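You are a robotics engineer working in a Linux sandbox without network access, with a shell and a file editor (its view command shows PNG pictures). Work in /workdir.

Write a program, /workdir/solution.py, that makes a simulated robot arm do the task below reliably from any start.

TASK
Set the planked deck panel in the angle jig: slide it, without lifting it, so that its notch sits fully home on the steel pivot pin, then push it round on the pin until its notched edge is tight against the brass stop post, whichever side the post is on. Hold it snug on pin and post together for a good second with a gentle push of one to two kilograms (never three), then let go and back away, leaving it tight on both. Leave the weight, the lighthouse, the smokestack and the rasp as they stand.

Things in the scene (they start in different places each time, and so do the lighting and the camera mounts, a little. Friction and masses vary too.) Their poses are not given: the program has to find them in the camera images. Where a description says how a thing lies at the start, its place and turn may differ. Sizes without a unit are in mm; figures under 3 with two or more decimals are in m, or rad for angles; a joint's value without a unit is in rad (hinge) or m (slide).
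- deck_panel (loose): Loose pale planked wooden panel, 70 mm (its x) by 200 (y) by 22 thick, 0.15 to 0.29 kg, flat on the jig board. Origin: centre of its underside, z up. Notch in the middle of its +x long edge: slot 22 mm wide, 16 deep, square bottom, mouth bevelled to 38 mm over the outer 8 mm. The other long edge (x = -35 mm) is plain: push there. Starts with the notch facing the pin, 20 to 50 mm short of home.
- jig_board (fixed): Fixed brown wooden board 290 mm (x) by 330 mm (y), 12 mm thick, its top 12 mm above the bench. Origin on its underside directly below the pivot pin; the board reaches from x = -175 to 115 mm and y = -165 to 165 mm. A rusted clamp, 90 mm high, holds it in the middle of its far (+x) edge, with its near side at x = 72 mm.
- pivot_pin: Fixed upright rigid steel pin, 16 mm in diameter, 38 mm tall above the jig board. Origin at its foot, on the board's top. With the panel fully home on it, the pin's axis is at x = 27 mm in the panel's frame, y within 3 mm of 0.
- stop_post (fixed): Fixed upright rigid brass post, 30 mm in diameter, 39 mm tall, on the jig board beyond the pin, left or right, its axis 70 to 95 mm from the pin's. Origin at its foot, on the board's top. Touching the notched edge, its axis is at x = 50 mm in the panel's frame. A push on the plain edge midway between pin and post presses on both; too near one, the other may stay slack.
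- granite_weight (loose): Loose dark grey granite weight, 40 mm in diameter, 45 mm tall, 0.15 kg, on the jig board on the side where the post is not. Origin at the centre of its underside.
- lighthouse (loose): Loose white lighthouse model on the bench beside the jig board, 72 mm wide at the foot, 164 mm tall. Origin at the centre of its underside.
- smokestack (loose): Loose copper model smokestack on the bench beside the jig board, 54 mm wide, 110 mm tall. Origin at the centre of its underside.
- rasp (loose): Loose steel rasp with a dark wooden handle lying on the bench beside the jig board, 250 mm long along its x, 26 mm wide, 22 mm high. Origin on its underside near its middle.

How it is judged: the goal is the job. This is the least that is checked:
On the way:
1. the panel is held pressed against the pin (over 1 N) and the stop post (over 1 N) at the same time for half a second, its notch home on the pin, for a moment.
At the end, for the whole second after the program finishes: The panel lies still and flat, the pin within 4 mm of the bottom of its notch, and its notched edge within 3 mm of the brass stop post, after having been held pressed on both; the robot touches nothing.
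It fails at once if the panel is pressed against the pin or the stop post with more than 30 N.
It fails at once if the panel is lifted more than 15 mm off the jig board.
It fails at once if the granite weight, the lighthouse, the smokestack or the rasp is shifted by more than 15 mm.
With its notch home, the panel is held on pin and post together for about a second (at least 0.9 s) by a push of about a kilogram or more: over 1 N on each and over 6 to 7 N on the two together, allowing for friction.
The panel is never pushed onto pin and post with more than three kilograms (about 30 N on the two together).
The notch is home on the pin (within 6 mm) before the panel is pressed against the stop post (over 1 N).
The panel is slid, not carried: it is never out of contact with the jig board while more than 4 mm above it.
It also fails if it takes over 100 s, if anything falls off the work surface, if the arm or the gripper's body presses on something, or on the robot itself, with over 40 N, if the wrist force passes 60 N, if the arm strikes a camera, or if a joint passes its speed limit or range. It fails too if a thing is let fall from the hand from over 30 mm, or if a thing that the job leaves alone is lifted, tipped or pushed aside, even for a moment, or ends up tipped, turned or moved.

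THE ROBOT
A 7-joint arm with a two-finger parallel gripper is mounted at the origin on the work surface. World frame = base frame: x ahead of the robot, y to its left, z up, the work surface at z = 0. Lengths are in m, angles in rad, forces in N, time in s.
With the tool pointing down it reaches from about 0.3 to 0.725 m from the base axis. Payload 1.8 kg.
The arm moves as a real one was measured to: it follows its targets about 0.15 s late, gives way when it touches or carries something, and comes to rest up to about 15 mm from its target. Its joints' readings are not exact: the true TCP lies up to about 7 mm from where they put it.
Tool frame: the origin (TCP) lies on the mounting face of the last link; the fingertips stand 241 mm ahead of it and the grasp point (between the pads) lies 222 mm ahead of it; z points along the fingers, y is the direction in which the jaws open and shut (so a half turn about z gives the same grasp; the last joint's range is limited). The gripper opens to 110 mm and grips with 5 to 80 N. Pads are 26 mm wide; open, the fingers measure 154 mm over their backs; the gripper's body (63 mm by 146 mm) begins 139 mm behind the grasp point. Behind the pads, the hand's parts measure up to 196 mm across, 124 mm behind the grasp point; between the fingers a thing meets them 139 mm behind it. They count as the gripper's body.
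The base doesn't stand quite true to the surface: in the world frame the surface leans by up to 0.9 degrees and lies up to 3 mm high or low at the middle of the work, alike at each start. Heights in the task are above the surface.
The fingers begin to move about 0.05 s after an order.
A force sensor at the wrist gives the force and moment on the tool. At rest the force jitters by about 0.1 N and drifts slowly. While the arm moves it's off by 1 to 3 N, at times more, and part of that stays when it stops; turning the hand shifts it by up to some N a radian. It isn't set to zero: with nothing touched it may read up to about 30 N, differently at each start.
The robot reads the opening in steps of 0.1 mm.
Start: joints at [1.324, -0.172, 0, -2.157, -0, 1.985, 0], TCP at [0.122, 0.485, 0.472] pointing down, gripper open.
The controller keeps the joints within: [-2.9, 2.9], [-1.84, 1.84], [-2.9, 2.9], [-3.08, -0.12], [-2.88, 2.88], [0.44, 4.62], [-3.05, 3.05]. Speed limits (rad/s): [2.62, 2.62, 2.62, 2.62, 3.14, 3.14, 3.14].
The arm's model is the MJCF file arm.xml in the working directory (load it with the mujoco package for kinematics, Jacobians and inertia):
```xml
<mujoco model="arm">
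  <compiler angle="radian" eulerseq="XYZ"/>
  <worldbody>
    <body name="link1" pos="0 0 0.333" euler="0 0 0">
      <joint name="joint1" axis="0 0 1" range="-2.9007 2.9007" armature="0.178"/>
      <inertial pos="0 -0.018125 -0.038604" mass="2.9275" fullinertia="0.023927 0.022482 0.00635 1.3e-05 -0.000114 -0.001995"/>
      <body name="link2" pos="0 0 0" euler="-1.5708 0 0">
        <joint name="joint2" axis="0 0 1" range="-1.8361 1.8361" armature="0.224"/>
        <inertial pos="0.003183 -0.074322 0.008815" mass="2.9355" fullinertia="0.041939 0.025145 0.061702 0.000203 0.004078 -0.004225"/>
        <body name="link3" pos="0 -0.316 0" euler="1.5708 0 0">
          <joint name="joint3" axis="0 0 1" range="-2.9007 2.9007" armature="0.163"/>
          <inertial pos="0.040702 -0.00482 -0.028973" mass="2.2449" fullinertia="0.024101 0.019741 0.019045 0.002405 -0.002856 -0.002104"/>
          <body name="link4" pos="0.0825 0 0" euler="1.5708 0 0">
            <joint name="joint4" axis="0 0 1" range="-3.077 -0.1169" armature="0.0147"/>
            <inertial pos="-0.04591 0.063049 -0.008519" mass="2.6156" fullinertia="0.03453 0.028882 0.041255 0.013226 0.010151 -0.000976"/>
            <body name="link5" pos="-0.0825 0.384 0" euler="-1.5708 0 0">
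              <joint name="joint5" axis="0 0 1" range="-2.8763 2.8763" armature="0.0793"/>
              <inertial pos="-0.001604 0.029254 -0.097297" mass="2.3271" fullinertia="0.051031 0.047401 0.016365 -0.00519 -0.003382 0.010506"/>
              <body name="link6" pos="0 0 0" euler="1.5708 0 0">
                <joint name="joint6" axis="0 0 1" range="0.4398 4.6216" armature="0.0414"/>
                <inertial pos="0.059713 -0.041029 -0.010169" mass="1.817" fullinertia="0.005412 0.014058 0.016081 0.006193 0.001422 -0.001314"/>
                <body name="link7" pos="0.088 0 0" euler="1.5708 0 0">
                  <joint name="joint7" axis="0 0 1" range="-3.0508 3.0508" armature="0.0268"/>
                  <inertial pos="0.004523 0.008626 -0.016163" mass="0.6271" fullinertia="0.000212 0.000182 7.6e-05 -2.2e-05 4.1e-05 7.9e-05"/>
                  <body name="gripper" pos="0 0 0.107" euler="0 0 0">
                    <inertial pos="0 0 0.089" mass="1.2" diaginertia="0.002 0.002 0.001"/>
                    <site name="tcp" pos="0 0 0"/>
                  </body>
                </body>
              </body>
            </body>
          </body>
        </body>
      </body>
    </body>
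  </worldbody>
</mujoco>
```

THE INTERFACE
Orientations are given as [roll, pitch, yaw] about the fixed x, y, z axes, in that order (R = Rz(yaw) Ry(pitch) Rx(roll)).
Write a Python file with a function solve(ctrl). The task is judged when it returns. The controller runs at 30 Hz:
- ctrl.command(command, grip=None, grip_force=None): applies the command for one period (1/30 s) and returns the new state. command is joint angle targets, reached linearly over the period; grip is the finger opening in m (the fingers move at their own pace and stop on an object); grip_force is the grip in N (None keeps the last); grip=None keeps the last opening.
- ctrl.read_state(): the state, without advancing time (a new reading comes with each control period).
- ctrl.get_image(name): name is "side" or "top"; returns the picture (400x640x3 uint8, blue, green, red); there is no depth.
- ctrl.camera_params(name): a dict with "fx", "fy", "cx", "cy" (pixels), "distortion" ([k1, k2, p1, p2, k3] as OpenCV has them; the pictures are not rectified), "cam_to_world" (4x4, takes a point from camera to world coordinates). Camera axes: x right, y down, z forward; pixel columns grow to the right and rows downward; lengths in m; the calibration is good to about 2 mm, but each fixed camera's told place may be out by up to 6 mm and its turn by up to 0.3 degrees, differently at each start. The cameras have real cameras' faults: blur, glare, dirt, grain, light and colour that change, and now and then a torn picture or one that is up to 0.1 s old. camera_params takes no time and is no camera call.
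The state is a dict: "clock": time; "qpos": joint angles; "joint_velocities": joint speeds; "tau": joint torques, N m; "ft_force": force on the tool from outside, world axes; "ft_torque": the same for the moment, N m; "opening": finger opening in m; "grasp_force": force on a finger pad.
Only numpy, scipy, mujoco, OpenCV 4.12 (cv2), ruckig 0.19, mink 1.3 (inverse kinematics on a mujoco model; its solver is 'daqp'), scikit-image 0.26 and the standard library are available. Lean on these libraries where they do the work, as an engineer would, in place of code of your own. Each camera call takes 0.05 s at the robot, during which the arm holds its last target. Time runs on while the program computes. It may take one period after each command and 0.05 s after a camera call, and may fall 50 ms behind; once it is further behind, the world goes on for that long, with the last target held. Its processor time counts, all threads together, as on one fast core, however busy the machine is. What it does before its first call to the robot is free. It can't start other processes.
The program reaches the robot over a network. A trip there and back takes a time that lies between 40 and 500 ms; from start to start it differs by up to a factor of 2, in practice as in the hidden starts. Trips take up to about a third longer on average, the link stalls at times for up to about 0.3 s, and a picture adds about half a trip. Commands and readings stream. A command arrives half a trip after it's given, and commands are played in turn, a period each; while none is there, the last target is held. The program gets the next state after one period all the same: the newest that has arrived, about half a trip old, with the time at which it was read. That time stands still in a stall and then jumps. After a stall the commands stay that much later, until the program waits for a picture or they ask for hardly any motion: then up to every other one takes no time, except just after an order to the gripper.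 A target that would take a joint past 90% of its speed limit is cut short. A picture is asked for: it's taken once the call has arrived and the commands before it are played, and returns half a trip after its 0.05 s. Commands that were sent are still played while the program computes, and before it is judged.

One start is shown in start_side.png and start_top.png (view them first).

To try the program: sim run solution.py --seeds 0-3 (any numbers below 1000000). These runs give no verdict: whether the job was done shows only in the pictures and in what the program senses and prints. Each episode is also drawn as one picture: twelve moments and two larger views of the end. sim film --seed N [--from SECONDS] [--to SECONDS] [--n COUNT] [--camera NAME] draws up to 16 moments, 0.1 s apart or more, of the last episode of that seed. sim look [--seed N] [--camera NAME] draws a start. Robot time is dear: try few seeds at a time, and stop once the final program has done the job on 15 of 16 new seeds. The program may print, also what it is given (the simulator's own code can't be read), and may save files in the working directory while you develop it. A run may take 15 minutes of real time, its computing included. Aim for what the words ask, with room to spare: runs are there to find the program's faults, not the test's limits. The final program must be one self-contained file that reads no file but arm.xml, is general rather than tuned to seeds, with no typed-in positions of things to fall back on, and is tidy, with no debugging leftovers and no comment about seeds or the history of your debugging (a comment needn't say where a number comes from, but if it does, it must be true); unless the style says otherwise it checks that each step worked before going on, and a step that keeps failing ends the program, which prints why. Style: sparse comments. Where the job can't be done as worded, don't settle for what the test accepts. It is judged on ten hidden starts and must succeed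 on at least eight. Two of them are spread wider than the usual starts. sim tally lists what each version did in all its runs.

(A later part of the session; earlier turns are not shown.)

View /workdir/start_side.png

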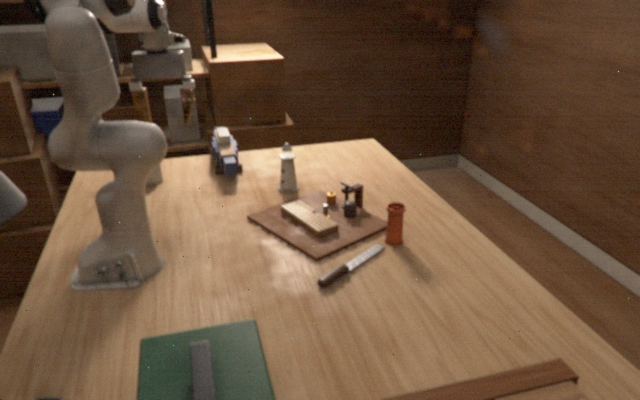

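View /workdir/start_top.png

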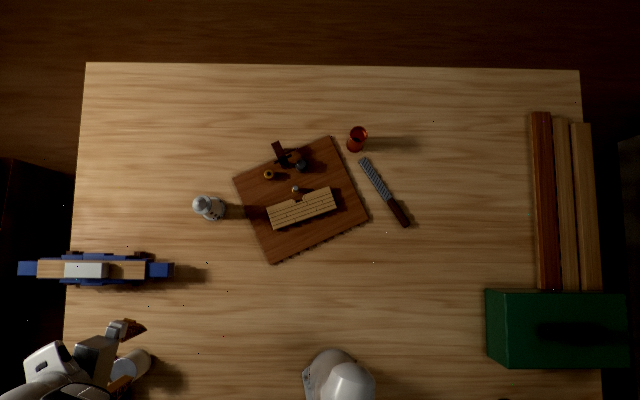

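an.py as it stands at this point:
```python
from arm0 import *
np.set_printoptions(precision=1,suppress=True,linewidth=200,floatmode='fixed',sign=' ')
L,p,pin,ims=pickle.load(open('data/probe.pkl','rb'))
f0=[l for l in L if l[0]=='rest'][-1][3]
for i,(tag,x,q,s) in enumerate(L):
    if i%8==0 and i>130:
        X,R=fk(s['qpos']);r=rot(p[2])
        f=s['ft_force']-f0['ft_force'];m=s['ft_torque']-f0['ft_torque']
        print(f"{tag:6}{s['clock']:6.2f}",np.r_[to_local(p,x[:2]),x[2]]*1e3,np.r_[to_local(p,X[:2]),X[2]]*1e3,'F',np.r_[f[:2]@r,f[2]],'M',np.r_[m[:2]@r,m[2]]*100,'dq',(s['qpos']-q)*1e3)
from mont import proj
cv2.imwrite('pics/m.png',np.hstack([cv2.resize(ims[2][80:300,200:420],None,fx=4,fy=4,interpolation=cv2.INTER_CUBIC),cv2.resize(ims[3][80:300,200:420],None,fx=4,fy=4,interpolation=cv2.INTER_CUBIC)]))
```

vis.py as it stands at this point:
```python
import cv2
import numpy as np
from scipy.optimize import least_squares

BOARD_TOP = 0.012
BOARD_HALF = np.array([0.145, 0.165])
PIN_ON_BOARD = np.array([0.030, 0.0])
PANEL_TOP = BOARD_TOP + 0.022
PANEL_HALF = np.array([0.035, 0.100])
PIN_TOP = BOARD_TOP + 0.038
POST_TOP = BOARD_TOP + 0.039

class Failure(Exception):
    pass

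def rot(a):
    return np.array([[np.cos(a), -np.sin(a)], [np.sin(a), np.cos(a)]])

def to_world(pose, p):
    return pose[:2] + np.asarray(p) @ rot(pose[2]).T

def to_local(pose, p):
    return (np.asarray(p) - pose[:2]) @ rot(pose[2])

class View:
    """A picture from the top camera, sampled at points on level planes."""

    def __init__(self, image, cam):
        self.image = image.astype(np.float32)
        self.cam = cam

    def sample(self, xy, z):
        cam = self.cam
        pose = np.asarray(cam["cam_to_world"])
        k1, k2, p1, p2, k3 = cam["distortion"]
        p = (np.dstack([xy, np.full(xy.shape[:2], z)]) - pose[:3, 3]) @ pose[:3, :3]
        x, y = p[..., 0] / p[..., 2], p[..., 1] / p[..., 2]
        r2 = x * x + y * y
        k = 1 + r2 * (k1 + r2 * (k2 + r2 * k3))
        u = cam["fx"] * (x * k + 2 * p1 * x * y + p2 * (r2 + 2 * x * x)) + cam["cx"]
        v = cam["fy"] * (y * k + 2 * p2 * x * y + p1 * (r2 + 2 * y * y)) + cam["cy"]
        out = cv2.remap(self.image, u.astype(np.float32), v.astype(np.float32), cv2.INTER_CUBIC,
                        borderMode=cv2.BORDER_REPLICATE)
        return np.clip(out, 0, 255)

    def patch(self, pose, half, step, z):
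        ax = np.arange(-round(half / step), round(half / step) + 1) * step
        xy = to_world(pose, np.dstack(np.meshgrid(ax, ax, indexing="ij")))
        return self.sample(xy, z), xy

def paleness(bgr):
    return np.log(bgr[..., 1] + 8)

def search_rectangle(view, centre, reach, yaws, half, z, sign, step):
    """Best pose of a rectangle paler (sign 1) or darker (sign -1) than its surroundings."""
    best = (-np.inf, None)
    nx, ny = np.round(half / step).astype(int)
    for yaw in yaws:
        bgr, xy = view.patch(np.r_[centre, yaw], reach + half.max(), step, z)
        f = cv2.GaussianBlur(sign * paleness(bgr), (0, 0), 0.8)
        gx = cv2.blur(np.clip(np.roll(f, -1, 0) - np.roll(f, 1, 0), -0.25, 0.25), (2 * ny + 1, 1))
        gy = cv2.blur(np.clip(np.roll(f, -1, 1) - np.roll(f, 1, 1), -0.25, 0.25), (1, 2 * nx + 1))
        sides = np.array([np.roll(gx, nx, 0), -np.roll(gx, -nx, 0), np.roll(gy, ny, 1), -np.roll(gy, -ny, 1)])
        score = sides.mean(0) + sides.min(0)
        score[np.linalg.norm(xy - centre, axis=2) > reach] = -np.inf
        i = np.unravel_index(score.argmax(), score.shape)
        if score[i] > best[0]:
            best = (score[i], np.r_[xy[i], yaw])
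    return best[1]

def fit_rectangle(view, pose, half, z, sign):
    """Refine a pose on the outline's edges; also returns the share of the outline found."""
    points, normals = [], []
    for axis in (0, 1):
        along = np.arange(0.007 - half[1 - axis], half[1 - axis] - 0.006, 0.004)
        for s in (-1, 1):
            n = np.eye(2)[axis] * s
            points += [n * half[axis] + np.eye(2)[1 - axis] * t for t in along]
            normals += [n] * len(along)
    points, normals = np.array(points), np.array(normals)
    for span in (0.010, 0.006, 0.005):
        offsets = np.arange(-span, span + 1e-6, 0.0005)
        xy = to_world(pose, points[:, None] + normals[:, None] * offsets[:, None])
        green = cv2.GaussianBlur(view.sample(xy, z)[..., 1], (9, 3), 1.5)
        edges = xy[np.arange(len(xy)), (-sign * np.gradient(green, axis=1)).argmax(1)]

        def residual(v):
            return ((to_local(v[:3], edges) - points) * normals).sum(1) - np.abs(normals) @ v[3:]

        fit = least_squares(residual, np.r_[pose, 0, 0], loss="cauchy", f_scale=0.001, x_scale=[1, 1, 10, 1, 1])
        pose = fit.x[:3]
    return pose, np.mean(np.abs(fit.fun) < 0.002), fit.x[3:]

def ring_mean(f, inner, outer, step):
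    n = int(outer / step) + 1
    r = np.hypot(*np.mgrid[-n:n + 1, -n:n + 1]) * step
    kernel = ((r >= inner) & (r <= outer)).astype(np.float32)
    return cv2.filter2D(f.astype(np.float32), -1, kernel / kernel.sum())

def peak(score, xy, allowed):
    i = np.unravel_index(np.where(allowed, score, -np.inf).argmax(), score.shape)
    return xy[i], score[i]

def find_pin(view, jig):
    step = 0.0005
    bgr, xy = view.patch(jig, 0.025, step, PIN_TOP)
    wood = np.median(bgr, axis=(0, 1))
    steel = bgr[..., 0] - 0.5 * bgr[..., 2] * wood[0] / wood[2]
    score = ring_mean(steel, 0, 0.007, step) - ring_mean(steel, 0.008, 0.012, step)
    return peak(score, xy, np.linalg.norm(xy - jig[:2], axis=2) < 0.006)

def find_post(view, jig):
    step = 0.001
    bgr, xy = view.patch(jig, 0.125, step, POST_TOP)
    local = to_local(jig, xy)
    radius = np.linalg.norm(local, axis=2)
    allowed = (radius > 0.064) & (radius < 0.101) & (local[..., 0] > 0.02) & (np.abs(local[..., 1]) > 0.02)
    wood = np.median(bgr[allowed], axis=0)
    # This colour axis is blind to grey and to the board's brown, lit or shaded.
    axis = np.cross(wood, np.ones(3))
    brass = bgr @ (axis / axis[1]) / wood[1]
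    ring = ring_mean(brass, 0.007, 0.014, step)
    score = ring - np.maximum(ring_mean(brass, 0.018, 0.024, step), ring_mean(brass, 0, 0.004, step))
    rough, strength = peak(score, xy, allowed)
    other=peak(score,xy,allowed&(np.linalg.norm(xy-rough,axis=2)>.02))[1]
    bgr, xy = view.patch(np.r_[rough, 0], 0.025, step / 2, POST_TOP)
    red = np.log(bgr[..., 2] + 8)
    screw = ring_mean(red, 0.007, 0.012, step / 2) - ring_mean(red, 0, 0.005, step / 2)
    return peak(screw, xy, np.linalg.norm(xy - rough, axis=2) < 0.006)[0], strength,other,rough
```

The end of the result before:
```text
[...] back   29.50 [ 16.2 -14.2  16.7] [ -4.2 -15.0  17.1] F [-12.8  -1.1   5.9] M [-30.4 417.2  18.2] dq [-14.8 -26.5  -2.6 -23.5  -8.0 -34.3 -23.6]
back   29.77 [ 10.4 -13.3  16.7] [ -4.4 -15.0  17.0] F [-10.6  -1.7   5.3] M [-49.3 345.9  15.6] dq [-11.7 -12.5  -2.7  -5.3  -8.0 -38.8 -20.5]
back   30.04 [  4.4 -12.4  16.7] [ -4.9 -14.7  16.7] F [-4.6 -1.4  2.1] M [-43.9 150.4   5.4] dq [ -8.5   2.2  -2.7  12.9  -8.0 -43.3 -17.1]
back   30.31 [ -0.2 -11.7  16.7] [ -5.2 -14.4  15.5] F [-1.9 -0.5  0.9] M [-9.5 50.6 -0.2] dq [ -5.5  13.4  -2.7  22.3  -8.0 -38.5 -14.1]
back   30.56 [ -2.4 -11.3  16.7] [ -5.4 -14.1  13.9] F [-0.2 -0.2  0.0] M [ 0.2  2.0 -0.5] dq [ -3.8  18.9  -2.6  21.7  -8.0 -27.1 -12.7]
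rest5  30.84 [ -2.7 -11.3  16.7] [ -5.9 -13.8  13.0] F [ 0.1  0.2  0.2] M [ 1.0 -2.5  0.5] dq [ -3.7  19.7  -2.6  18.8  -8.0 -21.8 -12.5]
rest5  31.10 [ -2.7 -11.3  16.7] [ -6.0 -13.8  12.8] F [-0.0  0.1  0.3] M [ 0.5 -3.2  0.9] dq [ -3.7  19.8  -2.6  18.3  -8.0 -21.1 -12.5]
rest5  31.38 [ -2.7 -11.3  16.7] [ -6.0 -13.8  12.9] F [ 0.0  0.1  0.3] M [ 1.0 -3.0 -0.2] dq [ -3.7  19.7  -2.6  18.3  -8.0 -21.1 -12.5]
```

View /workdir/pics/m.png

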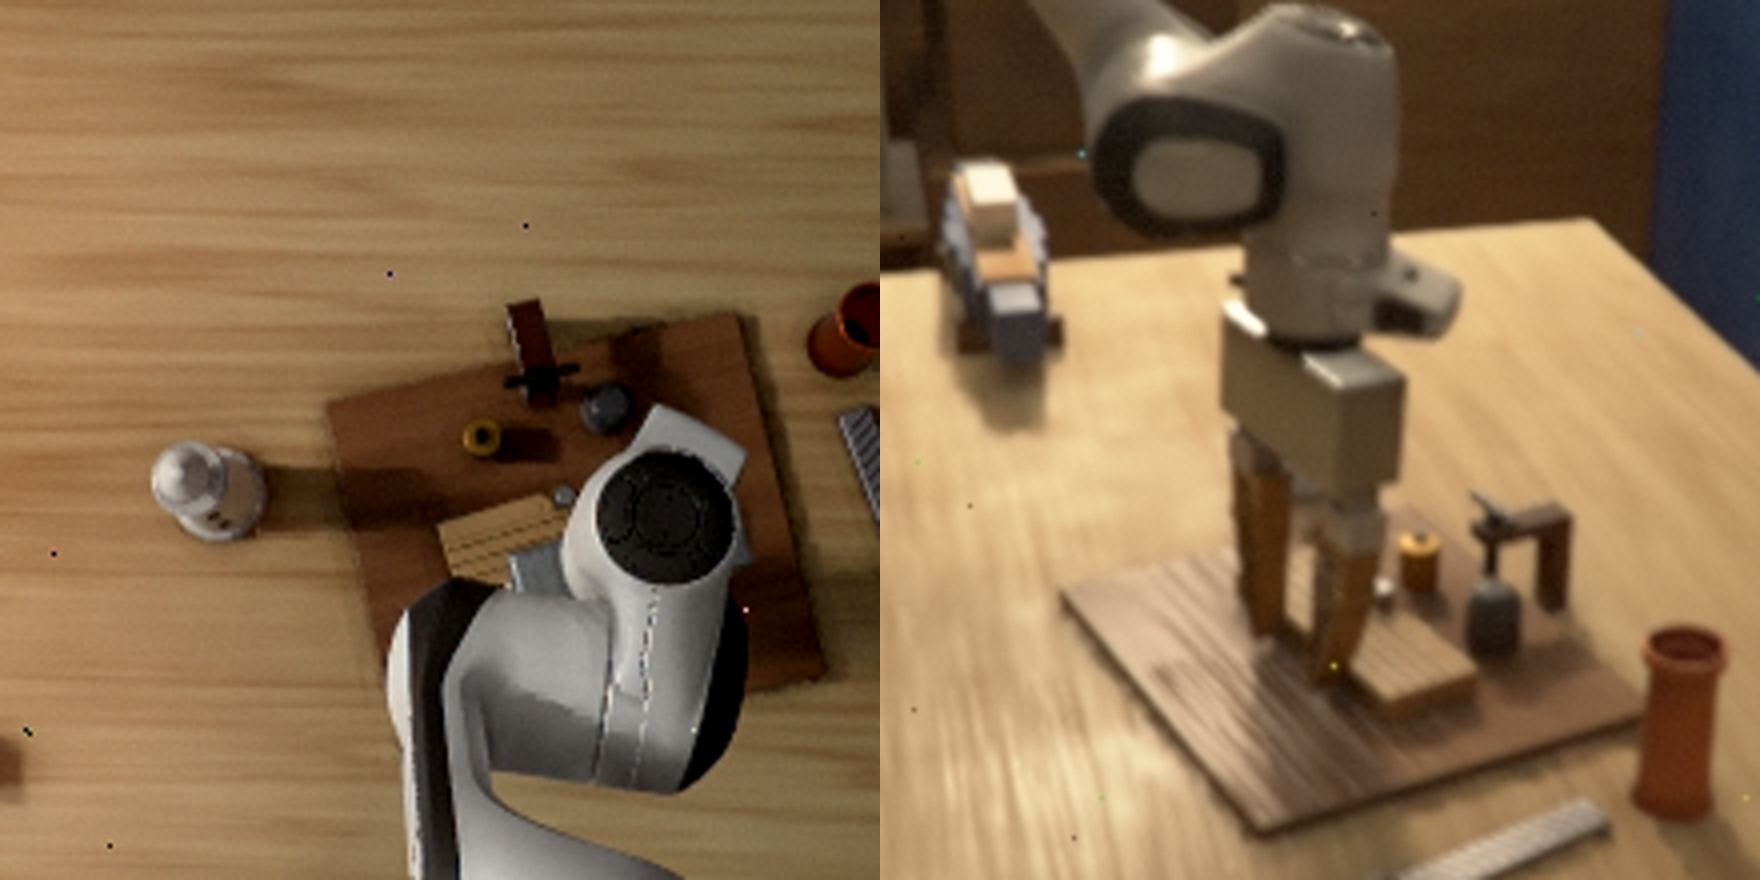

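```bash
cd /workdir; cat > solution.py <<'E'
"""Seat the deck panel on the pivot pin, turn it onto the stop post and press it snug.

Plane poses are (x, y, yaw); hand poses are (x, y, z, yaw) of the point between the fingertips.
"""
from collections import deque

import cv2
import mink
import mujoco
import numpy as np
from ruckig import InputParameter, Ruckig, Trajectory
from scipy.optimize import least_squares

DT = 1 / 30
TIME_LIMIT = 96.0

BOARD_TOP = 0.012
BOARD_HALF = np.array([0.145, 0.165])
PIN_ON_BOARD = np.array([0.030, 0.0])
PANEL_TOP = BOARD_TOP + 0.022
PANEL_HALF = np.array([0.035, 0.100])
PIN_TOP = BOARD_TOP + 0.038
POST_TOP = BOARD_TOP + 0.039
PIN_HOME_X = 0.027
POST_HOME_X = 0.050
WORKSPACE_CENTRE = np.array([0.53, 0.0])

FINGER_LENGTH = 0.241
FINGER_FRONT = 0.010
FINGER_THICKNESS = 0.008
TRAVEL_HEIGHT = 0.23
TIP_CLEARANCE = 0.007
SEAT_OPENING = 0.095
MAX_SLANT = 0.7
OVERTURN = np.radians(7)
TURN_RATE = np.radians(8)

SEAT_FORCE = 9.0
TURN_FORCE = 8.0
HOLD_FORCE = 15.0
ABORT_FORCE = 26.0
HOLD_TIME = 1.6
GAP_TOLERANCE = 0.003


class Failure(Exception):
    """The job cannot go on."""


class StepFailed(Failure):
    """A push went wrong and may be tried again."""


def rot(angle):
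    c, s = np.cos(angle), np.sin(angle)
    return np.array([[c, -s], [s, c]])


def to_world(pose, p):
    return pose[:2] + np.asarray(p) @ rot(pose[2]).T


def to_local(pose, p):
    return (np.asarray(p) - pose[:2]) @ rot(pose[2])


class View:
    """A picture from the top camera, sampled at points on level planes."""

    def __init__(self, ctrl, frames=3):
        self.image = np.median([ctrl.get_image("top") for _ in range(frames)], axis=0).astype(np.float32)
        self.cam = ctrl.camera_params("top")

    def sample(self, xy, z):
        cam = self.cam
        pose = np.asarray(cam["cam_to_world"])
        k1, k2, p1, p2, k3 = cam["distortion"]
        p = (np.dstack([xy, np.full(xy.shape[:2], z)]) - pose[:3, 3]) @ pose[:3, :3]
        x, y = p[..., 0] / p[..., 2], p[..., 1] / p[..., 2]
        r2 = x * x + y * y
        k = 1 + r2 * (k1 + r2 * (k2 + r2 * k3))
        u = cam["fx"] * (x * k + 2 * p1 * x * y + p2 * (r2 + 2 * x * x)) + cam["cx"]
        v = cam["fy"] * (y * k + 2 * p2 * x * y + p1 * (r2 + 2 * y * y)) + cam["cy"]
        bgr = cv2.remap(self.image, u.astype(np.float32), v.astype(np.float32), cv2.INTER_CUBIC,
                        borderMode=cv2.BORDER_REPLICATE)
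        return np.clip(bgr, 0, 255)

    def patch(self, pose, half, step, z):
        axis = np.arange(-round(half / step), round(half / step) + 1) * step
        xy = to_world(pose, np.dstack(np.meshgrid(axis, axis, indexing="ij")))
        return self.sample(xy, z), xy


def peak(score, xy, allowed):
    i = np.unravel_index(np.where(allowed, score, -np.inf).argmax(), score.shape)
    return xy[i], score[i]


def ring_mean(image, inner, outer, step):
    n = int(outer / step) + 1
    r = np.hypot(*np.mgrid[-n:n + 1, -n:n + 1]) * step
    kernel = ((r >= inner) & (r <= outer)).astype(np.float32)
    return cv2.filter2D(image.astype(np.float32), -1, kernel / kernel.sum())


def search_rectangle(view, around, reach, half, z, sign, step):
    """Rough pose of a rectangle paler (sign 1) or darker (sign -1) than its surroundings."""
    nx, ny = np.round(half / step).astype(int)
    found = []
    for yaw in around[2] + np.radians(np.arange(-66, 67, 3)):
        bgr, xy = view.patch(np.r_[around[:2], yaw], reach + half.max(), step, z)
        pale = cv2.GaussianBlur(sign * np.log(bgr[..., 1] + 8), (0, 0), 0.8)
        gx, gy = np.clip(np.gradient(pale), -0.12, 0.12)
        gx, gy = cv2.blur(gx, (2 * ny + 1, 1)), cv2.blur(gy, (1, 2 * nx + 1))
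        sides = np.array([np.roll(gx, nx, 0), -np.roll(gx, -nx, 0), np.roll(gy, ny, 1), -np.roll(gy, -ny, 1)])
        centre, score = peak(sides.mean(0) + sides.min(0), xy, np.linalg.norm(xy - around[:2], axis=2) < reach)
        found.append((score, *centre, yaw))
    return np.array(max(found)[1:])


def fit_rectangle(view, pose, half, z, sign):
    """Refine a pose on the outline's edges; None if too little of the outline is there."""
    points, normals = [], []
    for axis in (0, 1):
        along = np.arange(0.007 - half[1 - axis], half[1 - axis] - 0.006, 0.004)
        for normal in (np.eye(2)[axis], -np.eye(2)[axis]):
            points += [normal * half[axis] + np.eye(2)[1 - axis] * t for t in along]
            normals += [normal] * len(along)
    points, normals = np.array(points), np.array(normals)

    def residual(v, edges):
        return ((to_local(v[:3], edges) - points) * normals).sum(1) - np.abs(normals) @ v[3:]

    for span in (0.010, 0.006, 0.005):
        offsets = np.arange(-span, span + 1e-6, 0.0005)
        xy = to_world(pose, points[:, None] + normals[:, None] * offsets[:, None])
        green = cv2.GaussianBlur(view.sample(xy, z)[..., 1], (9, 3), 1.5)
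        edges = xy[np.arange(len(xy)), (-sign * np.gradient(green, axis=1)).argmax(1)]
        fit = least_squares(residual, np.r_[pose, 0, 0], args=(edges,), loss="cauchy", f_scale=0.001,
                            x_scale=[1, 1, 10, 1, 1])
        pose = fit.x[:3]
    return pose if np.mean(np.abs(fit.fun) < 0.002) > 0.6 else None


def find_pin(view, jig):
    step = 0.0005
    bgr, xy = view.patch(jig, 0.025, step, PIN_TOP)
    wood = np.median(bgr, axis=(0, 1))
    steel = bgr[..., 0] - 0.5 * bgr[..., 2] * wood[0] / wood[2]
    score = ring_mean(steel, 0, 0.007, step) - ring_mean(steel, 0.008, 0.012, step)
    pin, contrast = peak(score, xy, np.linalg.norm(xy - jig[:2], axis=2) < 0.009)
    return pin if contrast > 8 else None


def find_post(view, jig):
    step = 0.001
    bgr, xy = view.patch(jig, 0.125, step, POST_TOP)
    local = to_local(jig, xy)
    radius = np.linalg.norm(local, axis=2)
    allowed = (radius > 0.064) & (radius < 0.101) & (local[..., 0] > 0.02) & (np.abs(local[..., 1]) > 0.02)
    wood = np.median(bgr[allowed], axis=0)
    # This colour axis is blind to grey and to the board's brown, lit or shaded.
    axis = np.cross(wood, np.ones(3))
    brass = bgr @ (axis / axis[1]) / wood[1]
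    surround = np.maximum(ring_mean(brass, 0.018, 0.024, step), ring_mean(brass, 0, 0.004, step))
    score = ring_mean(brass, 0.007, 0.014, step) - surround
    rough, contrast = peak(score, xy, allowed)
    _, rival = peak(score, xy, allowed & (local[..., 1] * to_local(jig, rough)[1] < 0))
    if contrast < max(0.02, 1.3 * rival):
        return None
    # The dark screw in the post's top marks its axis.
    step = 0.0005
    bgr, xy = view.patch(np.r_[rough, 0], 0.025, step, POST_TOP)
    red = np.log(bgr[..., 2] + 8)
    screw = ring_mean(red, 0.007, 0.012, step) - ring_mean(red, 0, 0.005, step)
    return peak(screw, xy, np.linalg.norm(xy - rough, axis=2) < 0.006)[0]


def find_jig(view):
    """The board's frame at the pin, and the post's place."""
    board = search_rectangle(view, np.r_[WORKSPACE_CENTRE, 0], 0.35, BOARD_HALF, BOARD_TOP, -1, 0.005)
    board = fit_rectangle(view, board, BOARD_HALF, BOARD_TOP, -1)
    if board is None:
        return None
    pin = find_pin(view, np.r_[to_world(board, PIN_ON_BOARD), board[2]])
    if pin is None:
        return None
    jig = np.r_[pin, board[2]]
    post = find_post(view, jig)
    return None if post is None else (jig, post)


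def find_panel(view, jig):
    around = np.r_[to_world(jig, [-0.045, 0]), jig[2]]
    panel = search_rectangle(view, around, 0.07, PANEL_HALF, PANEL_TOP, 1, 0.0025)
    return fit_rectangle(view, panel, PANEL_HALF, PANEL_TOP, 1)


def look(ctrl, what, finder, *args):
    for _ in range(4):
        found = finder(View(ctrl), *args)
        if found is not None:
            return found
    raise Failure(f"cannot make out {what} in the top camera")


def profile(start, goal, speed, acceleration):
    """Samples, a period apart, of a straight jerk-limited move."""
    length = np.abs(goal - start).max()
    if length < 1e-6:
        return []
    request, path = InputParameter(1), Trajectory(1)
    request.current_position, request.target_position = [0.0], [length]
    request.max_velocity, request.max_acceleration, request.max_jerk = [speed], [acceleration], [5 * acceleration]
    Ruckig(1).calculate(request, path)
    times = np.minimum(np.arange(DT, path.duration + DT, DT), path.duration)
    return [start + (goal - start) * path.at_time(t)[0][0] / length for t in times]


class Arm:
    """The arm is soft and sticky, so `target` is steered until the measured `pose` or `force` is right."""

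    def __init__(self, ctrl):
        self.ctrl = ctrl
        model = mujoco.MjModel.from_xml_path("arm.xml")
        self.config = mink.Configuration(model)
        self.hand_task = mink.FrameTask("tcp", "site", position_cost=1.0, orientation_cost=1.0)
        self.elbow_task = mink.PostureTask(model, cost=[0, 0, 0.1, 0, 0, 0, 0])
        self.limits = [mink.ConfigurationLimit(model)]
        self.state = ctrl.read_state()
        self.home = np.array(self.state["qpos"])
        self.elbow_task.set_target(self.home)
        self.joints = self.home
        self.pose = self.target = self.forward(self.home)
        self.opening = SEAT_OPENING
        self.readings = deque([self.state["ft_force"]], maxlen=10)
        self.track = deque([self.pose], maxlen=15)
        self.zero = np.array(self.state["ft_force"])
        self.stale = 0

    @property
    def clock(self):
        return self.state["clock"]

    @property
    def force(self):
        return np.mean(list(self.readings)[-3:], axis=0) - self.zero

    @property
    def still(self):
        return np.ptp(np.array(self.track)[:, :2], axis=0).max() < 0.0005

    def forward(self, joints):
        self.config.update(joints)
        tcp = self.config.get_transform_frame_to_world("tcp", "site")
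        axes = tcp.rotation().as_matrix()
        return np.r_[tcp.translation() + FINGER_LENGTH * axes[:, 2], np.arctan2(axes[1, 0], axes[0, 0])]

    def inverse(self, pose, iterations=2):
        down = mink.SO3.from_rpy_radians(np.pi, 0, pose[3])
        self.hand_task.set_target(mink.SE3.from_rotation_and_translation(down, pose[:3] + [0, 0, FINGER_LENGTH]))
        self.config.update(self.joints)
        for _ in range(iterations):
            step = mink.solve_ik(self.config, [self.hand_task, self.elbow_task], 1.0, "daqp", damping=1e-3,
                                 limits=self.limits)
            self.config.integrate_inplace(step, 1.0)
        return self.config.q

    def send(self, joints):
        before = self.clock
        self.joints = joints
        self.state = self.ctrl.command(joints, grip=self.opening, grip_force=60)
        self.stale = 0 if self.clock > before else self.stale + 1
        if not self.stale:
            self.pose = self.forward(self.state["qpos"])
            self.readings.append(self.state["ft_force"])
            self.track.append(self.pose)

    def drive(self, velocity):
        """Move the target for one period; it waits while the link is stalled."""
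        if self.stale < 3:
            self.target = self.target + np.asarray(velocity) * DT
        self.send(self.inverse(self.target))

    def wait(self, seconds):
        end = self.clock + seconds
        while self.clock < end:
            self.send(self.joints)

    def tare(self):
        self.wait(0.6)
        self.zero = np.mean(self.readings, axis=0)

    def swing(self, joints):
        for q in profile(self.joints, joints, 1.4, 2.5):
            self.send(q)
        self.target = self.forward(joints)

    def line(self, goal, speed):
        for self.target in profile(self.target, goal, speed, 3 * speed):
            self.send(self.inverse(self.target))

    def settle(self, goal, seconds=2.0):
        end = self.clock + seconds
        while self.clock < end and np.any(np.abs(goal - self.pose) > [0.003, 0.003, 0.002, 0.012]):
            self.drive(1.8 * (goal - self.pose))

    def come_down(self, goal):
        above = np.r_[goal[:2], TRAVEL_HEIGHT, goal[3]]
        self.swing(self.inverse(above, 30))
        self.line(goal, 0.2)
        self.wait(0.4)
        self.settle(goal)

    def go_home(self):
        self.line(np.r_[self.target[:2], TRAVEL_HEIGHT, self.target[3]], 0.25)
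        self.swing(self.home)
        self.wait(0.2)

    def touch_down(self, floor):
        """Lower the fingers until they touch, and return the height."""
        self.tare()
        while self.force[2] < 3:
            if self.pose[2] < floor or self.target[2] < floor - 0.02:
                raise StepFailed("the fingers did not find the board")
            self.drive([0, 0, -0.014, 0])
        return self.pose[2]

    def load(self, heading):
        """The push along `heading` and the sideways force on the fingers."""
        along, across = self.force[:2] @ rot(heading)
        return -along, across

    def pushing_velocity(self, heading, push, height, speed):
        """Target velocity that builds up `push`, yields sideways and keeps the fingers level."""
        if np.linalg.norm(self.force) > ABORT_FORCE:
            raise StepFailed("the force on the fingers rose too high")
        along, across = self.load(heading)
        forward = np.clip(0.0035 * (push - along), -0.02, speed)
        sideways = 0.003 * (across - np.clip(across, -0.7, 0.7))
        rise = 2.0 * (height - self.pose[2])
        if along > 2.5:
            # Rising fingers would lift the panel's edge with them.
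            rise = min(rise, 0.0)
        lift = self.force[2]
        rise += 0.002 * (lift - np.clip(lift, 0.0 if along > 2.5 else -np.inf, 2.5))
        return np.r_[rot(heading) @ [forward, sideways], rise, 0]

    def back_off(self, heading, height, distance):
        """Ease off the push and draw the fingers straight back."""
        start, end = np.r_[self.pose[:2], heading], self.clock + 4
        while self.clock < end:
            back, aside = -to_local(start, self.pose[:2])
            if back > distance:
                break
            self.drive(np.r_[rot(heading) @ [-0.03, 1.5 * aside], 2.0 * (height - self.pose[2]), 0])


class Job:
    def __init__(self, ctrl):
        self.ctrl = ctrl
        self.arm = Arm(ctrl)
        self.jig, self.post = look(ctrl, "the jig", find_jig)
        self.pin = self.jig[:2]
        self.side = np.sign(to_local(self.jig, self.post)[1])
        reach = self.post - self.pin
        self.span = np.sqrt(reach @ reach - (POST_HOME_X - PIN_HOME_X) ** 2)
        self.final_yaw = np.arctan2(reach[1], reach[0]) - self.side * np.arctan2(self.span, POST_HOME_X - PIN_HOME_X)
        self.height = None
        self.held = False

    def gaps(self, panel):
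        return to_local(panel, self.pin)[0] - PIN_HOME_X, to_local(panel, self.post)[0] - POST_HOME_X

    def check_time(self, deadline, what):
        if self.arm.clock > min(deadline, TIME_LIMIT - 4):
            raise StepFailed(f"ran out of time while {what}")

    def lower_behind(self, panel, aside):
        """Bring the fingertips down to pushing height behind the plain edge."""
        arm = self.arm
        xy = to_world(panel, [-PANEL_HALF[0] - 0.035, aside])
        if self.height is None:
            arm.come_down(np.r_[xy, PANEL_TOP + 0.010, panel[2]])
            board = arm.touch_down(BOARD_TOP - 0.016)
            if board > BOARD_TOP + 0.013:
                raise StepFailed("the fingers came down on something above the board")
            self.height = board + TIP_CLEARANCE
        else:
            arm.come_down(np.r_[xy, self.height + 0.008, panel[2]])
        arm.settle(np.r_[xy, self.height, panel[2]])
        arm.tare()

    def slide(self, heading, slant, push, hand_yaw):
        """Push along a line `slant` off the heading until the panel stands against the force."""
        arm = self.arm
        start, deadline = np.r_[arm.pose[:2], heading], arm.clock + 16
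        while True:
            self.check_time(deadline, "sliding the panel")
            along, across = arm.load(heading)
            if along > push - 1.2 and abs(across) < 2 and arm.still:
                return
            velocity = arm.pushing_velocity(heading, push, self.height, 0.016)
            ahead, aside = to_local(start, arm.pose[:2])
            if ahead > 0.12:
                raise StepFailed("the push met no resistance")
            free = np.clip((4.5 - along) / 2, 0, 1)
            velocity[:2] += free * rot(heading)[:, 1] * (0.016 * slant + 1.8 * (slant * ahead - aside))
            velocity[3] = 1.2 * (hand_yaw - arm.pose[3])
            arm.drive(velocity)

    def seat(self, panel):
        ahead, aside = to_local(panel, self.pin)
        slant = np.clip(aside / max(ahead - PIN_HOME_X - 0.003, 0.005), -MAX_SLANT, MAX_SLANT)
        self.arm.opening = SEAT_OPENING
        self.lower_behind(panel, -0.040 * slant)
        self.slide(panel[2], slant, SEAT_FORCE, panel[2])

    def turn(self, panel):
        """Swing both fingers about the pin, then on until only the one on the post's side bears."""
        arm = self.arm
        arm.opening = self.span - 2 * FINGER_THICKNESS
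        self.lower_behind(panel, 0.0)
        self.slide(panel[2], 0.0, TURN_FORCE, panel[2])
        goal, deadline, rate = self.final_yaw - self.side * OVERTURN, arm.clock + 14, 0.0
        while (left := self.side * (arm.pose[3] - goal)) > 0.02:
            self.check_time(deadline, "turning the panel")
            on_post = left < OVERTURN
            heading = self.final_yaw if on_post else arm.pose[3]
            pivot = [0, self.side * self.span / 2] if on_post else [FINGER_FRONT + PANEL_HALF[0] + PIN_HOME_X, 0]
            rate = min(rate + 2 * TURN_RATE * DT, TURN_RATE)
            spin = -self.side * rate
            velocity = arm.pushing_velocity(heading, TURN_FORCE, self.height, 0.012)
            velocity += np.r_[rot(heading) @ [spin * pivot[1], -spin * pivot[0]], 0, spin]
            arm.drive(velocity)
        arm.wait(0.3)

    def press(self):
        """With a fresh force zero, hold one finger on the plain edge midway between pin and post."""
        arm, heading = self.arm, self.final_yaw
        arm.back_off(heading, self.height, 0.003)
        arm.tare()
        self.slide(heading, 0.0, HOLD_FORCE, heading - self.side * OVERTURN)
        since, deadline = arm.clock, arm.clock + 6
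        while arm.clock - since < HOLD_TIME:
            self.check_time(deadline, "holding the panel")
            arm.drive(arm.pushing_velocity(heading, HOLD_FORCE, self.height, 0.005))
            if abs(arm.load(heading)[0] - HOLD_FORCE) > 3:
                since = arm.clock
        self.held = True

    def run(self):
        arm, tries, trouble = self.arm, {"seat": 0, "turn": 0}, ""
        while True:
            panel = look(self.ctrl, "the panel", find_panel, self.jig)
            pin_gap, post_gap = self.gaps(panel)
            status = f"{pin_gap * 1e3:.1f} mm from home on the pin, {post_gap * 1e3:.1f} mm from the post"
            print(f"{arm.clock:.1f} s: {status}")
            if self.held and max(pin_gap, post_gap) < GAP_TOLERANCE:
                return
            seated = pin_gap < GAP_TOLERANCE + 0.001
            step = "turn" if seated else "seat"
            tries[step] += 1
            if tries[step] > 3 or arm.clock > TIME_LIMIT - 20:
                raise Failure(f"no tries or time left to {step} the panel: {status}. {trouble}")
            self.held = False
            try:
                if seated:
                    self.turn(panel)
                    self.press()
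                else:
                    self.seat(panel)
            except StepFailed as error:
                trouble = str(error)
                print(f"{step}: {trouble}")
            if self.height is not None:
                arm.back_off(self.final_yaw if self.held else arm.pose[3], self.height, 0.008)
            arm.go_home()


def solve(ctrl):
    try:
        Job(ctrl).run()
        print("Done: the panel is tight on pin and post.")
    except Failure as error:
        print(f"Stopped: {error}")
E
cat > mkdbg.py <<'E'
s=open('solution.py').read()
s+='''
import sys,pickle,time
LOG=[];IM=[]
_send=Arm.send
def send(self,j):
    _send(self,j);f=sys._getframe(1);names=[]
    while f and len(names)<5:names.append(f.f_code.co_name);f=f.f_back
    names=[n for n in names if n not in('drive','run','solve','_solve','wait')][:2]
    LOG.append(('/'.join(names[::-1])[:22],self.clock,self.target.copy(),self.pose.copy(),self.force,self.state['ft_torque'],self.state['qpos'],self.state['opening']))
Arm.send=send
_look=look
def look(ctrl,what,finder,*a):
    def f(v,*a):
        r=finder(v,*a);IM.append((what,v.image.astype(np.uint8),v.cam,r,len(LOG)));return r
    return _look(ctrl,what,f,*a)
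_solve=solve
def solve(ctrl):
    n='data/r_%d.pkl'%int(abs(ctrl.read_state()['ft_force'][0])*1e8)
    try:_solve(ctrl)
    finally:pickle.dump((LOG,IM),open(n,'wb'));print(n)
'''
open('dbg.py','w').write(s)
E
cat > go.sh <<'E'
python mkdbg.py; sim run dbg.py --seeds $1 > log; awk '/^seed/{s=$2; sub(":","",s)} /data\/r_/{print "mv "$1" data/r"s".pkl"}' log | sh; grep -v data/r_ log
E
cat > an.py <<'E'
import sys,pickle,numpy as np
from solution import rot,to_local
np.set_printoptions(precision=1,suppress=True,linewidth=200,floatmode='fixed',sign=' ')
L,IM=pickle.load(open(f'data/r{sys.argv[1]}.pkl','rb'));J,post=[i[3] for i in IM if i[0]=='the jig'][-1]
for i,(tag,t,x,X,f,m,q,o) in enumerate(L):
    if 'tare' in tag:m0=m
    if i%int(sys.argv[2])==0 and not('swing' in tag or 'line' in tag or 'come_down' in tag) and 'm0' in dir():
        F=np.r_[J[:2],X[3]];r=rot(X[3])
        print(f"{tag:22}{t:6.2f}",np.r_[to_local(F,X[:2]),X[2]]*1e3,f'{np.degrees(X[3]-J[2]):6.1f}','off',np.r_[(x-X)[:2]@r,(x-X)[2]]*1e3,f'{np.degrees(x[3]-X[3]):5.1f}','F',np.r_[f[:2]@r,f[2]],f'Mz {(m-m0)[2]:.2f}')
E
python - <<'E'
import pickle,numpy as np,solution as S
class C:
    def __init__(s,d):s.d=d;s.i=0
    def get_image(s,n):s.i+=1;return s.d[n][s.i%3]
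    def camera_params(s,n):return s.d['cam'][n]
    def read_state(s):return s.d['state']
for k in range(16):
    c=C(pickle.load(open(f'data/s{k}.pkl','rb')));j=S.Job(c);p=S.look(c,'p',S.find_panel,j.jig)
    g=np.r_[S.to_world(p,[-.07,0]),.23,p[2]];q=j.arm.inverse(g,30)
    print(k,j.side,round(j.span,3),np.degrees(j.final_yaw-p[2]).round(),(S.to_local(p,j.pin)*1e3).round(1),q.round(2),abs(j.arm.forward(q)-g).max().round(5),min(j.arm.forward(x)[2] for x in S.profile(j.arm.home,q,1.4,2.5)).round(3))
E
sh go.sh 6; python an.py 6 10
```

```text
0 1.0 0.088 -27.0 [51.  20.2] [-0.21 -0.2  -0.   -2.19 -0.    1.99  0.36] 0.0 0.23
1 -1.0 0.075 27.0 [55.3 -7.8] [ 0.4  -0.32 -0.   -2.31 -0.    1.99 -0.22] 0.0 0.23
2 -1.0 0.076 26.0 [60.2  3.1] [-0.27 -0.47 -0.   -2.44 -0.    1.97  0.23] 0.0 0.23
3 1.0 0.072 -33.0 [65.5 -2.3] [-0.17 -0.6  -0.   -2.54 -0.    1.94 -0.44] 0.0 0.23
4 1.0 0.08 -45.0 [50.1 -5. ] [-0.07 -0.23 -0.   -2.22 -0.    1.99  0.19] 0.0 0.23
5 -1.0 0.078 16.0 [58.6 -4.6] [ 0.2  -0.52 -0.   -2.48 -0.    1.96  0.13] 0.0 0.23
6 -1.0 0.077 24.0 [ 71.2 -20.7] [-0.13 -0.53 -0.   -2.49 -0.    1.96 -0.24] 0.0 0.23
7 1.0 0.08 -31.0 [67.2  6.4] [ 0.06 -0.39 -0.   -2.37 -0.    1.98  0.55] 0.0 0.23
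8 -1.0 0.082 39.0 [67.7 13.7] [ 0.18 -0.17 -0.   -2.16 -0.    1.99  0.13] 0.0 0.23
9 1.0 0.085 -44.0 [63.2  0.8] [-0.19 -0.03 -0.   -1.99 -0.    1.97 -0.57] 0.0 0.23
10 -1.0 0.086 33.0 [53.3 -2.1] [-0.03 -0.26 -0.   -2.25 -0.    1.99  0.12] 0.0 0.23
11 -1.0 0.072 39.0 [64.3  6.4] [-0.12 -0.45 -0.   -2.42 -0.    1.98  0.35] 0.0 0.23
12 1.0 0.074 -30.0 [75.   6.9] [ 0.21 -0.34 -0.   -2.33 -0.    1.99  0.53] 0.0 0.23
13 -1.0 0.07 32.0 [68.5 -3.4] [ 0.32 -0.05 -0.   -2.03 -0.    1.97  0.39] 0.0 0.23
14 1.0 0.081 -43.0 [56.3  3.4] [-0.39 -0.29 -0.   -2.28 -0.    1.99 -0.62] 0.0 0.23
15 1.0 0.077 -48.0 [ 53.3 -15.5] [ 0.39 -0.25 -0.   -2.24 -0.    1.99  0.41] 0.0 0.23
seed 6: ran (50.13 s, 0.5 s of it while the program computed)
  peaks (forces smoothed over 0.04 s; joint_speed as a share of its limit): {'wrist_N': 16.26, 'joint_speed': 0.54}
  printed:
    0.0 s: 44.2 mm from home on the pin, 73.6 mm from the post
    23.1 s: -0.6 mm from home on the pin, 27.4 mm from the post
    47.9 s: -0.4 mm from home on the pin, 0.3 mm from the post
    Done: the panel is tight on pin and post.
seed 6 drawn, picture: /workdir/pics/film_18_6.png
1 run
touch_down/tare         6.17 [-142.0   42.1   45.0]   11.4 off [ 5.9 -2.0  0.4]  -1.0 F [ 0.1 -0.5  0.2] Mz 0.00
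touch_down/tare         6.47 [-141.2   41.5   45.5]   11.2 off [ 5.0 -1.7 -0.2]  -0.9 F [ 0.2 -0.4  0.0] Mz 0.00
lower_behind/touch_dow  6.84 [-141.3   41.4   45.5]   11.2 off [ 5.1 -1.7 -3.4]  -0.9 F [ 0.0 -0.1 -0.1] Mz -0.00
lower_behind/touch_dow  7.17 [-142.0   41.6   43.9]   11.2 off [ 5.8 -1.8 -6.5]  -0.9 F [-0.1 -0.1  0.2] Mz -0.01
lower_behind/touch_dow  7.51 [-141.9   41.5   38.7]   11.2 off [ 5.7 -1.7 -6.0]  -0.9 F [ 0.1 -0.3  0.2] Mz -0.01
lower_behind/touch_dow  7.83 [-141.5   41.3   34.4]   11.2 off [ 5.3 -1.6 -6.4]  -0.9 F [ 0.2 -0.2  0.1] Mz -0.01
lower_behind/touch_dow  8.17 [-141.2   41.2   29.9]   11.2 off [ 5.0 -1.5 -6.5]  -0.9 F [-0.1 -0.2  0.2] Mz -0.00
lower_behind/touch_dow  8.50 [-141.2   41.1   25.2]   11.2 off [ 4.9 -1.4 -6.4]  -0.9 F [-0.0  0.0  0.1] Mz -0.00
lower_behind/touch_dow  8.83 [-141.2   41.1   20.5]   11.2 off [ 5.0 -1.3 -6.5]  -0.9 F [ 0.0 -0.1  0.2] Mz -0.01
lower_behind/touch_dow  9.18 [-141.1   41.0   15.8]   11.2 off [ 4.9 -1.2 -6.4]  -0.9 F [ 0.1 -0.2  0.1] Mz -0.01
lower_behind/touch_dow  9.50 [-141.0   40.9   11.3]   11.2 off [ 4.8 -1.2 -6.6]  -0.9 F [-0.0 -0.3  0.5] Mz -0.01
lower_behind/settle     9.81 [-140.9   40.5   10.8]   11.1 off [ 4.6 -0.8 -3.6]  -0.8 F [-1.5  0.4  5.8] Mz -0.06
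lower_behind/settle    10.16 [-141.0   40.4   10.7]   11.0 off [ 4.5 -0.5  0.7]  -0.8 F [-1.4  0.5  6.5] Mz -0.05
lower_behind/settle    10.48 [-140.8   40.1   10.9]   10.9 off [ 4.1 -0.1  4.9]  -0.7 F [-2.0  0.4  5.3] Mz -0.09
lower_behind/settle    10.83 [-140.5   40.0   11.3]   10.8 off [ 3.4  0.2  8.2]  -0.6 F [-1.7  0.0  2.4] Mz -0.07
lower_behind/settle    11.17 [-137.5   39.8   13.8]   10.9 off [-0.8  0.9  9.2]  -0.6 F [ 0.1 -0.3  0.1] Mz -0.00
lower_behind/settle    11.50 [-134.5   39.5   17.3]   10.9 off [-6.7  1.9  7.1]  -0.6 F [-0.0 -0.2  0.2] Mz -0.00
lower_behind/tare      11.82 [-134.8   39.7   18.6]   10.9 off [-7.6  1.9  5.9]  -0.6 F [ 0.3 -0.3  0.2] Mz 0.00
lower_behind/tare      12.17 [-136.8   40.1   19.1]   10.9 off [-5.6  1.5  5.4]  -0.6 F [-0.0 -0.2  0.1] Mz 0.00
seat/slide             12.49 [-136.8   40.1   19.2]   10.9 off [-1.9 -0.4  4.8]  -0.5 F [ 0.0 -0.0 -0.0] Mz 0.01
seat/slide             12.84 [-136.8   40.1   19.2]   10.9 off [ 3.3 -3.0  3.9]  -0.5 F [-0.1  0.0 -0.1] Mz -0.00
seat/slide             13.15 [-132.9   37.7   21.6]   10.7 off [ 4.7 -3.7  0.1]  -0.3 F [ 0.4  0.1 -0.1] Mz 0.01
seat/slide             13.51 [-128.5   34.7   23.5]   10.5 off [ 5.6 -3.8 -5.0]   0.0 F [-0.1  0.1 -0.1] Mz 0.01
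seat/slide             13.84 [-125.0   32.1   20.3]   10.3 off [ 7.3 -4.0 -4.8]   0.5 F [ 0.1 -0.1  0.4] Mz 0.00
seat/slide             14.18 [-120.7   29.7   17.3]   10.2 off [ 8.3 -4.1 -2.4]   0.9 F [ 0.0  0.1  0.1] Mz -0.01
seat/slide             14.51 [-115.0   27.6   16.6]   10.3 off [ 8.0 -4.3 -0.9]   1.1 F [-0.0  0.2  0.0] Mz -0.00
seat/slide             14.83 [-109.5   25.8   16.8]   10.5 off [ 5.8 -3.6 -0.6]   1.0 F [-0.4  0.2  0.3] Mz 0.00
seat/slide             15.14 [-105.8   24.5   17.0]   10.7 off [ 7.5 -4.8 -0.1]   0.9 F [-0.1  0.4 -0.1] Mz 0.01
seat/slide             15.49 [-100.3   22.1   17.8]   10.9 off [ 7.4 -5.1 -0.5]   0.9 F [-0.3  0.3 -0.2] Mz 0.01
seat/slide             15.84 [-93.7  18.9  18.2]   11.0 off [ 6.1 -4.7 -0.9]   0.8 F [-0.1  0.1 -0.1] Mz 0.02
seat/slide             16.17 [-88.3  16.0  18.3]   11.0 off [ 6.2 -4.6 -1.2]   0.7 F [-0.6  0.4  0.2] Mz 0.02
seat/slide             16.49 [-83.2  13.1  18.1]   11.0 off [ 6.3 -4.3 -1.2]   0.7 F [-0.1  0.4  0.1] Mz 0.02
seat/slide             16.84 [-78.2  10.1  17.9]   10.9 off [ 6.7 -4.0 -1.0]   0.8 F [-0.7  0.0  0.2] Mz -0.01
seat/slide             17.05 [-76.0   8.1  17.9]   10.8 off [ 9.8 -4.1 -1.1]   0.9 F [-1.6 -0.5  0.6] Mz -0.04
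seat/slide             17.51 [-69.2   4.8  17.7]   10.8 off [ 7.3 -2.1 -0.8]   0.9 F [-1.1  0.2  0.2] Mz -0.03
seat/slide             17.83 [-69.1   4.7  17.5]   10.9 off [12.6 -3.6 -0.5]   1.0 F [-3.7  0.6  1.6] Mz -0.05
seat/slide             18.17 [-69.1   4.6  17.5]   10.9 off [17.2 -3.3 -0.5]   0.9 F [-6.2  1.2  2.6] Mz -0.04
back_off               18.50 [-69.1   4.5  17.4]   10.9 off [15.8 -2.8 -0.1]   0.9 F [-8.4  1.3  4.0] Mz -0.05
back_off               18.83 [-69.2   4.5  17.4]   10.9 off [ 5.9 -2.8  0.3]   0.9 F [-8.4  1.2  4.0] Mz -0.05
back_off               19.17 [-69.8   4.4  17.1]   11.0 off [-3.5 -2.5  1.0]   0.8 F [-2.6  0.9  1.0] Mz -0.02
back_off               19.49 [-73.5   2.8  14.7]   11.1 off [-9.8 -0.4  4.4]   0.8 F [ 0.3  0.0  0.3] Mz -0.02
lower_behind/settle    28.26 [-98.5   4.1  26.0]   12.7 off [ 7.0 -2.4  0.5]  -0.8 F [ 0.4  0.3  0.0] Mz 0.01
lower_behind/settle    28.61 [-96.7   3.2  27.1]   12.7 off [ 5.7 -1.7 -6.0]  -1.0 F [ 0.2  0.2 -0.2] Mz 0.01
lower_behind/settle    28.93 [-97.8   3.2  23.1]   12.5 off [ 7.3 -1.9 -6.6]  -1.0 F [ 0.1  0.3 -0.3] Mz 0.00
lower_behind/tare      29.25 [-97.4   2.7  18.0]   12.3 off [ 7.4 -1.8 -2.7]  -0.9 F [ 0.1  0.0 -0.1] Mz 0.00
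lower_behind/tare      29.61 [-97.0   2.5  17.1]   12.3 off [ 7.0 -1.6 -1.8]  -0.8 F [ 0.2  0.2  0.1] Mz 0.00
turn/slide             29.93 [-97.0   2.5  17.1]   12.3 off [10.2 -1.6 -1.4]  -0.8 F [-0.0  0.0 -0.1] Mz -0.01
turn/slide             30.27 [-93.1   1.9  18.4]   12.3 off [11.6 -0.9 -2.4]  -0.8 F [-0.1  0.1  0.0] Mz -0.01
turn/slide             30.61 [-87.1   1.5  18.2]   12.3 off [10.9  0.0 -2.5]  -0.8 F [-0.2 -0.1 -0.1] Mz -0.01
turn/slide             30.84 [-83.1   1.4  17.8]   12.3 off [12.2  0.8 -2.2]  -0.8 F [ 0.2  0.0 -0.2] Mz -0.01
turn/slide             31.27 [-76.9   1.3  17.5]   12.3 off [11.4  1.5 -1.6]  -0.7 F [-0.2 -0.0 -0.2] Mz -0.00
turn/slide             31.57 [-71.3   1.4  17.8]   12.3 off [11.1  2.1 -1.8]  -0.7 F [-0.5 -0.3 -0.5] Mz -0.00
turn/slide             31.93 [-69.3   0.9  16.9]   11.9 off [14.3  2.8 -0.7]  -0.3 F [-4.6 -0.9  1.8] Mz -0.18
turn/slide             32.27 [-69.1   0.7  16.8]   11.8 off [16.5  2.8 -0.6]  -0.0 F [-7.3 -1.1  3.0] Mz -0.14
turn                   32.60 [-69.1   0.8  16.9]   11.8 off [16.6  1.3 -0.0]   0.8 F [-8.4 -1.2  3.7] Mz -0.15
turn                   32.93 [-69.1   0.8  16.9]   11.8 off [16.1 -2.2  0.6]   3.2 F [-8.4 -1.2  3.1] Mz -0.15
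turn                   33.26 [-69.2   0.9  17.0]   12.7 off [15.5 -5.9  0.8]   4.9 F [-8.7 -2.3  2.4] Mz -0.27
turn                   33.61 [-69.4   0.5  17.0]   15.6 off [14.8 -7.4  0.7]   4.8 F [-8.1 -1.3  2.2] Mz -0.16
turn                   33.92 [-69.6   0.1  17.0]   18.3 off [14.7 -7.9  0.7]   4.7 F [-7.5 -0.5  2.2] Mz -0.06
turn                   34.27 [-69.8  -0.2  17.0]   21.2 off [14.8 -8.1  0.8]   4.5 F [-8.0 -0.4  1.7] Mz -0.01
turn                   34.60 [-70.0  -0.5  16.9]   23.8 off [14.6 -8.7  0.8]   4.5 F [-8.0  0.2  1.4] Mz 0.01
turn                   34.92 [-70.2  -0.7  16.9]   26.4 off [14.1 -9.3  0.9]   4.6 F [-8.4  0.5  1.7] Mz 0.05
turn                   35.27 [-70.5  -0.9  16.8]   29.2 off [13.5 -9.7  0.9]   4.5 F [-8.2  0.6  1.6] Mz 0.10
turn                   35.60 [-70.8  -1.2  16.8]   31.9 off [ 13.3 -10.0   0.9]   4.4 F [-8.0  0.7  1.1] Mz 0.16
turn                   35.92 [-71.4  -0.7  16.9]   34.3 off [ 13.2 -11.1   0.9]   4.7 F [-8.0  1.7  1.3] Mz -0.04
turn                   36.27 [-73.0   1.8  17.0]   36.9 off [ 13.0 -10.2   0.7]   4.8 F [-8.4  3.6  2.7] Mz -0.02
turn                   36.40 [-73.6   2.9  17.0]   37.9 off [11.7 -8.2  0.7]   5.6 F [-8.6  3.8  2.4] Mz -0.01
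turn                   36.93 [-75.5   6.5  16.8]   41.2 off [ 9.9 -6.1  2.0]   4.7 F [-10.1   3.5   4.7] Mz -0.03
turn                   37.27 [-76.6   8.8  16.6]   43.3 off [11.1 -6.0  2.2]   2.7 F [-10.1   3.2   5.0] Mz 0.00
press/back_off         37.60 [-77.4   9.7  16.4]   44.1 off [ 2.0 -4.4  3.4]   1.9 F [-8.5  2.9  4.4] Mz 0.07
press/back_off         37.92 [-79.0  10.5  15.9]   44.8 off [-6.1 -2.2  5.1]   1.1 F [-1.0  0.9  0.3] Mz 0.28
press/tare             38.27 [-85.9  10.5  16.0]   45.1 off [-1.1 -1.4  5.2]   0.8 F [ 0.2  0.2 -0.3] Mz 0.00
press/tare             38.60 [-87.3  11.1  17.4]   45.2 off [ 0.3 -1.9  3.8]   0.8 F [ 0.2  0.4  0.0] Mz 0.00
press/slide            38.94 [-87.3  11.0  17.4]   45.2 off [ 5.0 -2.7  4.2]  -0.3 F [ 0.3  0.0 -0.2] Mz -0.00
press/slide            39.27 [-85.8  10.4  17.7]   45.2 off [ 8.8 -2.7  4.1]  -1.6 F [ 0.0  0.1 -0.2] Mz -0.00
press/slide            39.60 [-81.3   8.2  19.8]   44.3 off [ 9.5 -2.3  1.7]  -1.9 F [ 0.0  0.0 -0.2] Mz -0.02
press/slide            39.94 [-77.3   6.7  21.2]   43.1 off [10.7 -2.9 -1.5]  -1.4 F [-1.1 -0.2 -0.4] Mz -0.06
press/slide            40.25 [-76.3   5.6  21.1]   42.2 off [14.9 -3.9 -3.6]  -0.7 F [-4.0  0.2  1.8] Mz -0.17
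press/slide            40.60 [-75.6   4.7  20.4]   41.5 off [19.4 -4.4 -4.4]   0.2 F [-8.2  1.0  4.6] Mz -0.29
press/slide            40.94 [-75.1   4.3  19.2]   41.1 off [24.1 -4.8 -2.4]   0.9 F [-12.1   1.3   6.3] Mz -0.41
press                  41.26 [-75.0   4.3  19.4]   41.0 off [26.1 -5.1 -1.2]   1.2 F [-14.3   0.7   6.0] Mz -0.46
press                  41.60 [-75.1   4.5  19.6]   41.2 off [26.4 -5.4 -0.3]   1.0 F [-15.3   0.6   5.2] Mz -0.47
press                  41.94 [-75.1   4.5  19.8]   41.3 off [26.0 -5.8 -0.2]   1.0 F [-15.1   0.5   4.2] Mz -0.46
press                  42.27 [-75.1   4.5  19.8]   41.3 off [26.0 -6.3 -0.3]   1.0 F [-15.1   0.5   4.1] Mz -0.47
press                  42.61 [-75.1   4.5  19.8]   41.3 off [25.8 -6.7 -0.4]   1.0 F [-15.2   0.6   4.3] Mz -0.46
back_off               42.93 [-75.1   4.5  19.8]   41.3 off [22.7 -6.5 -0.8]   1.0 F [-15.0   0.8   4.4] Mz -0.45
back_off               43.27 [-75.3   4.4  19.8]   41.2 off [13.0 -5.3 -2.0]   1.0 F [-12.8   1.9   4.5] Mz -0.38
back_off               43.58 [-76.0   4.6  19.4]   41.2 off [ 3.7 -4.5 -2.8]   1.1 F [-6.5  0.6  3.8] Mz -0.22
back_off               43.93 [-76.8   5.2  17.5]   41.3 off [-4.5 -4.1 -1.3]   0.9 F [-1.9  0.1  0.8] Mz -0.11
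back_off               44.27 [-81.0   4.7  14.3]   41.6 off [-10.1  -2.0   2.9]   0.7 F [ 0.6 -0.2 -0.3] Mz -0.03
```

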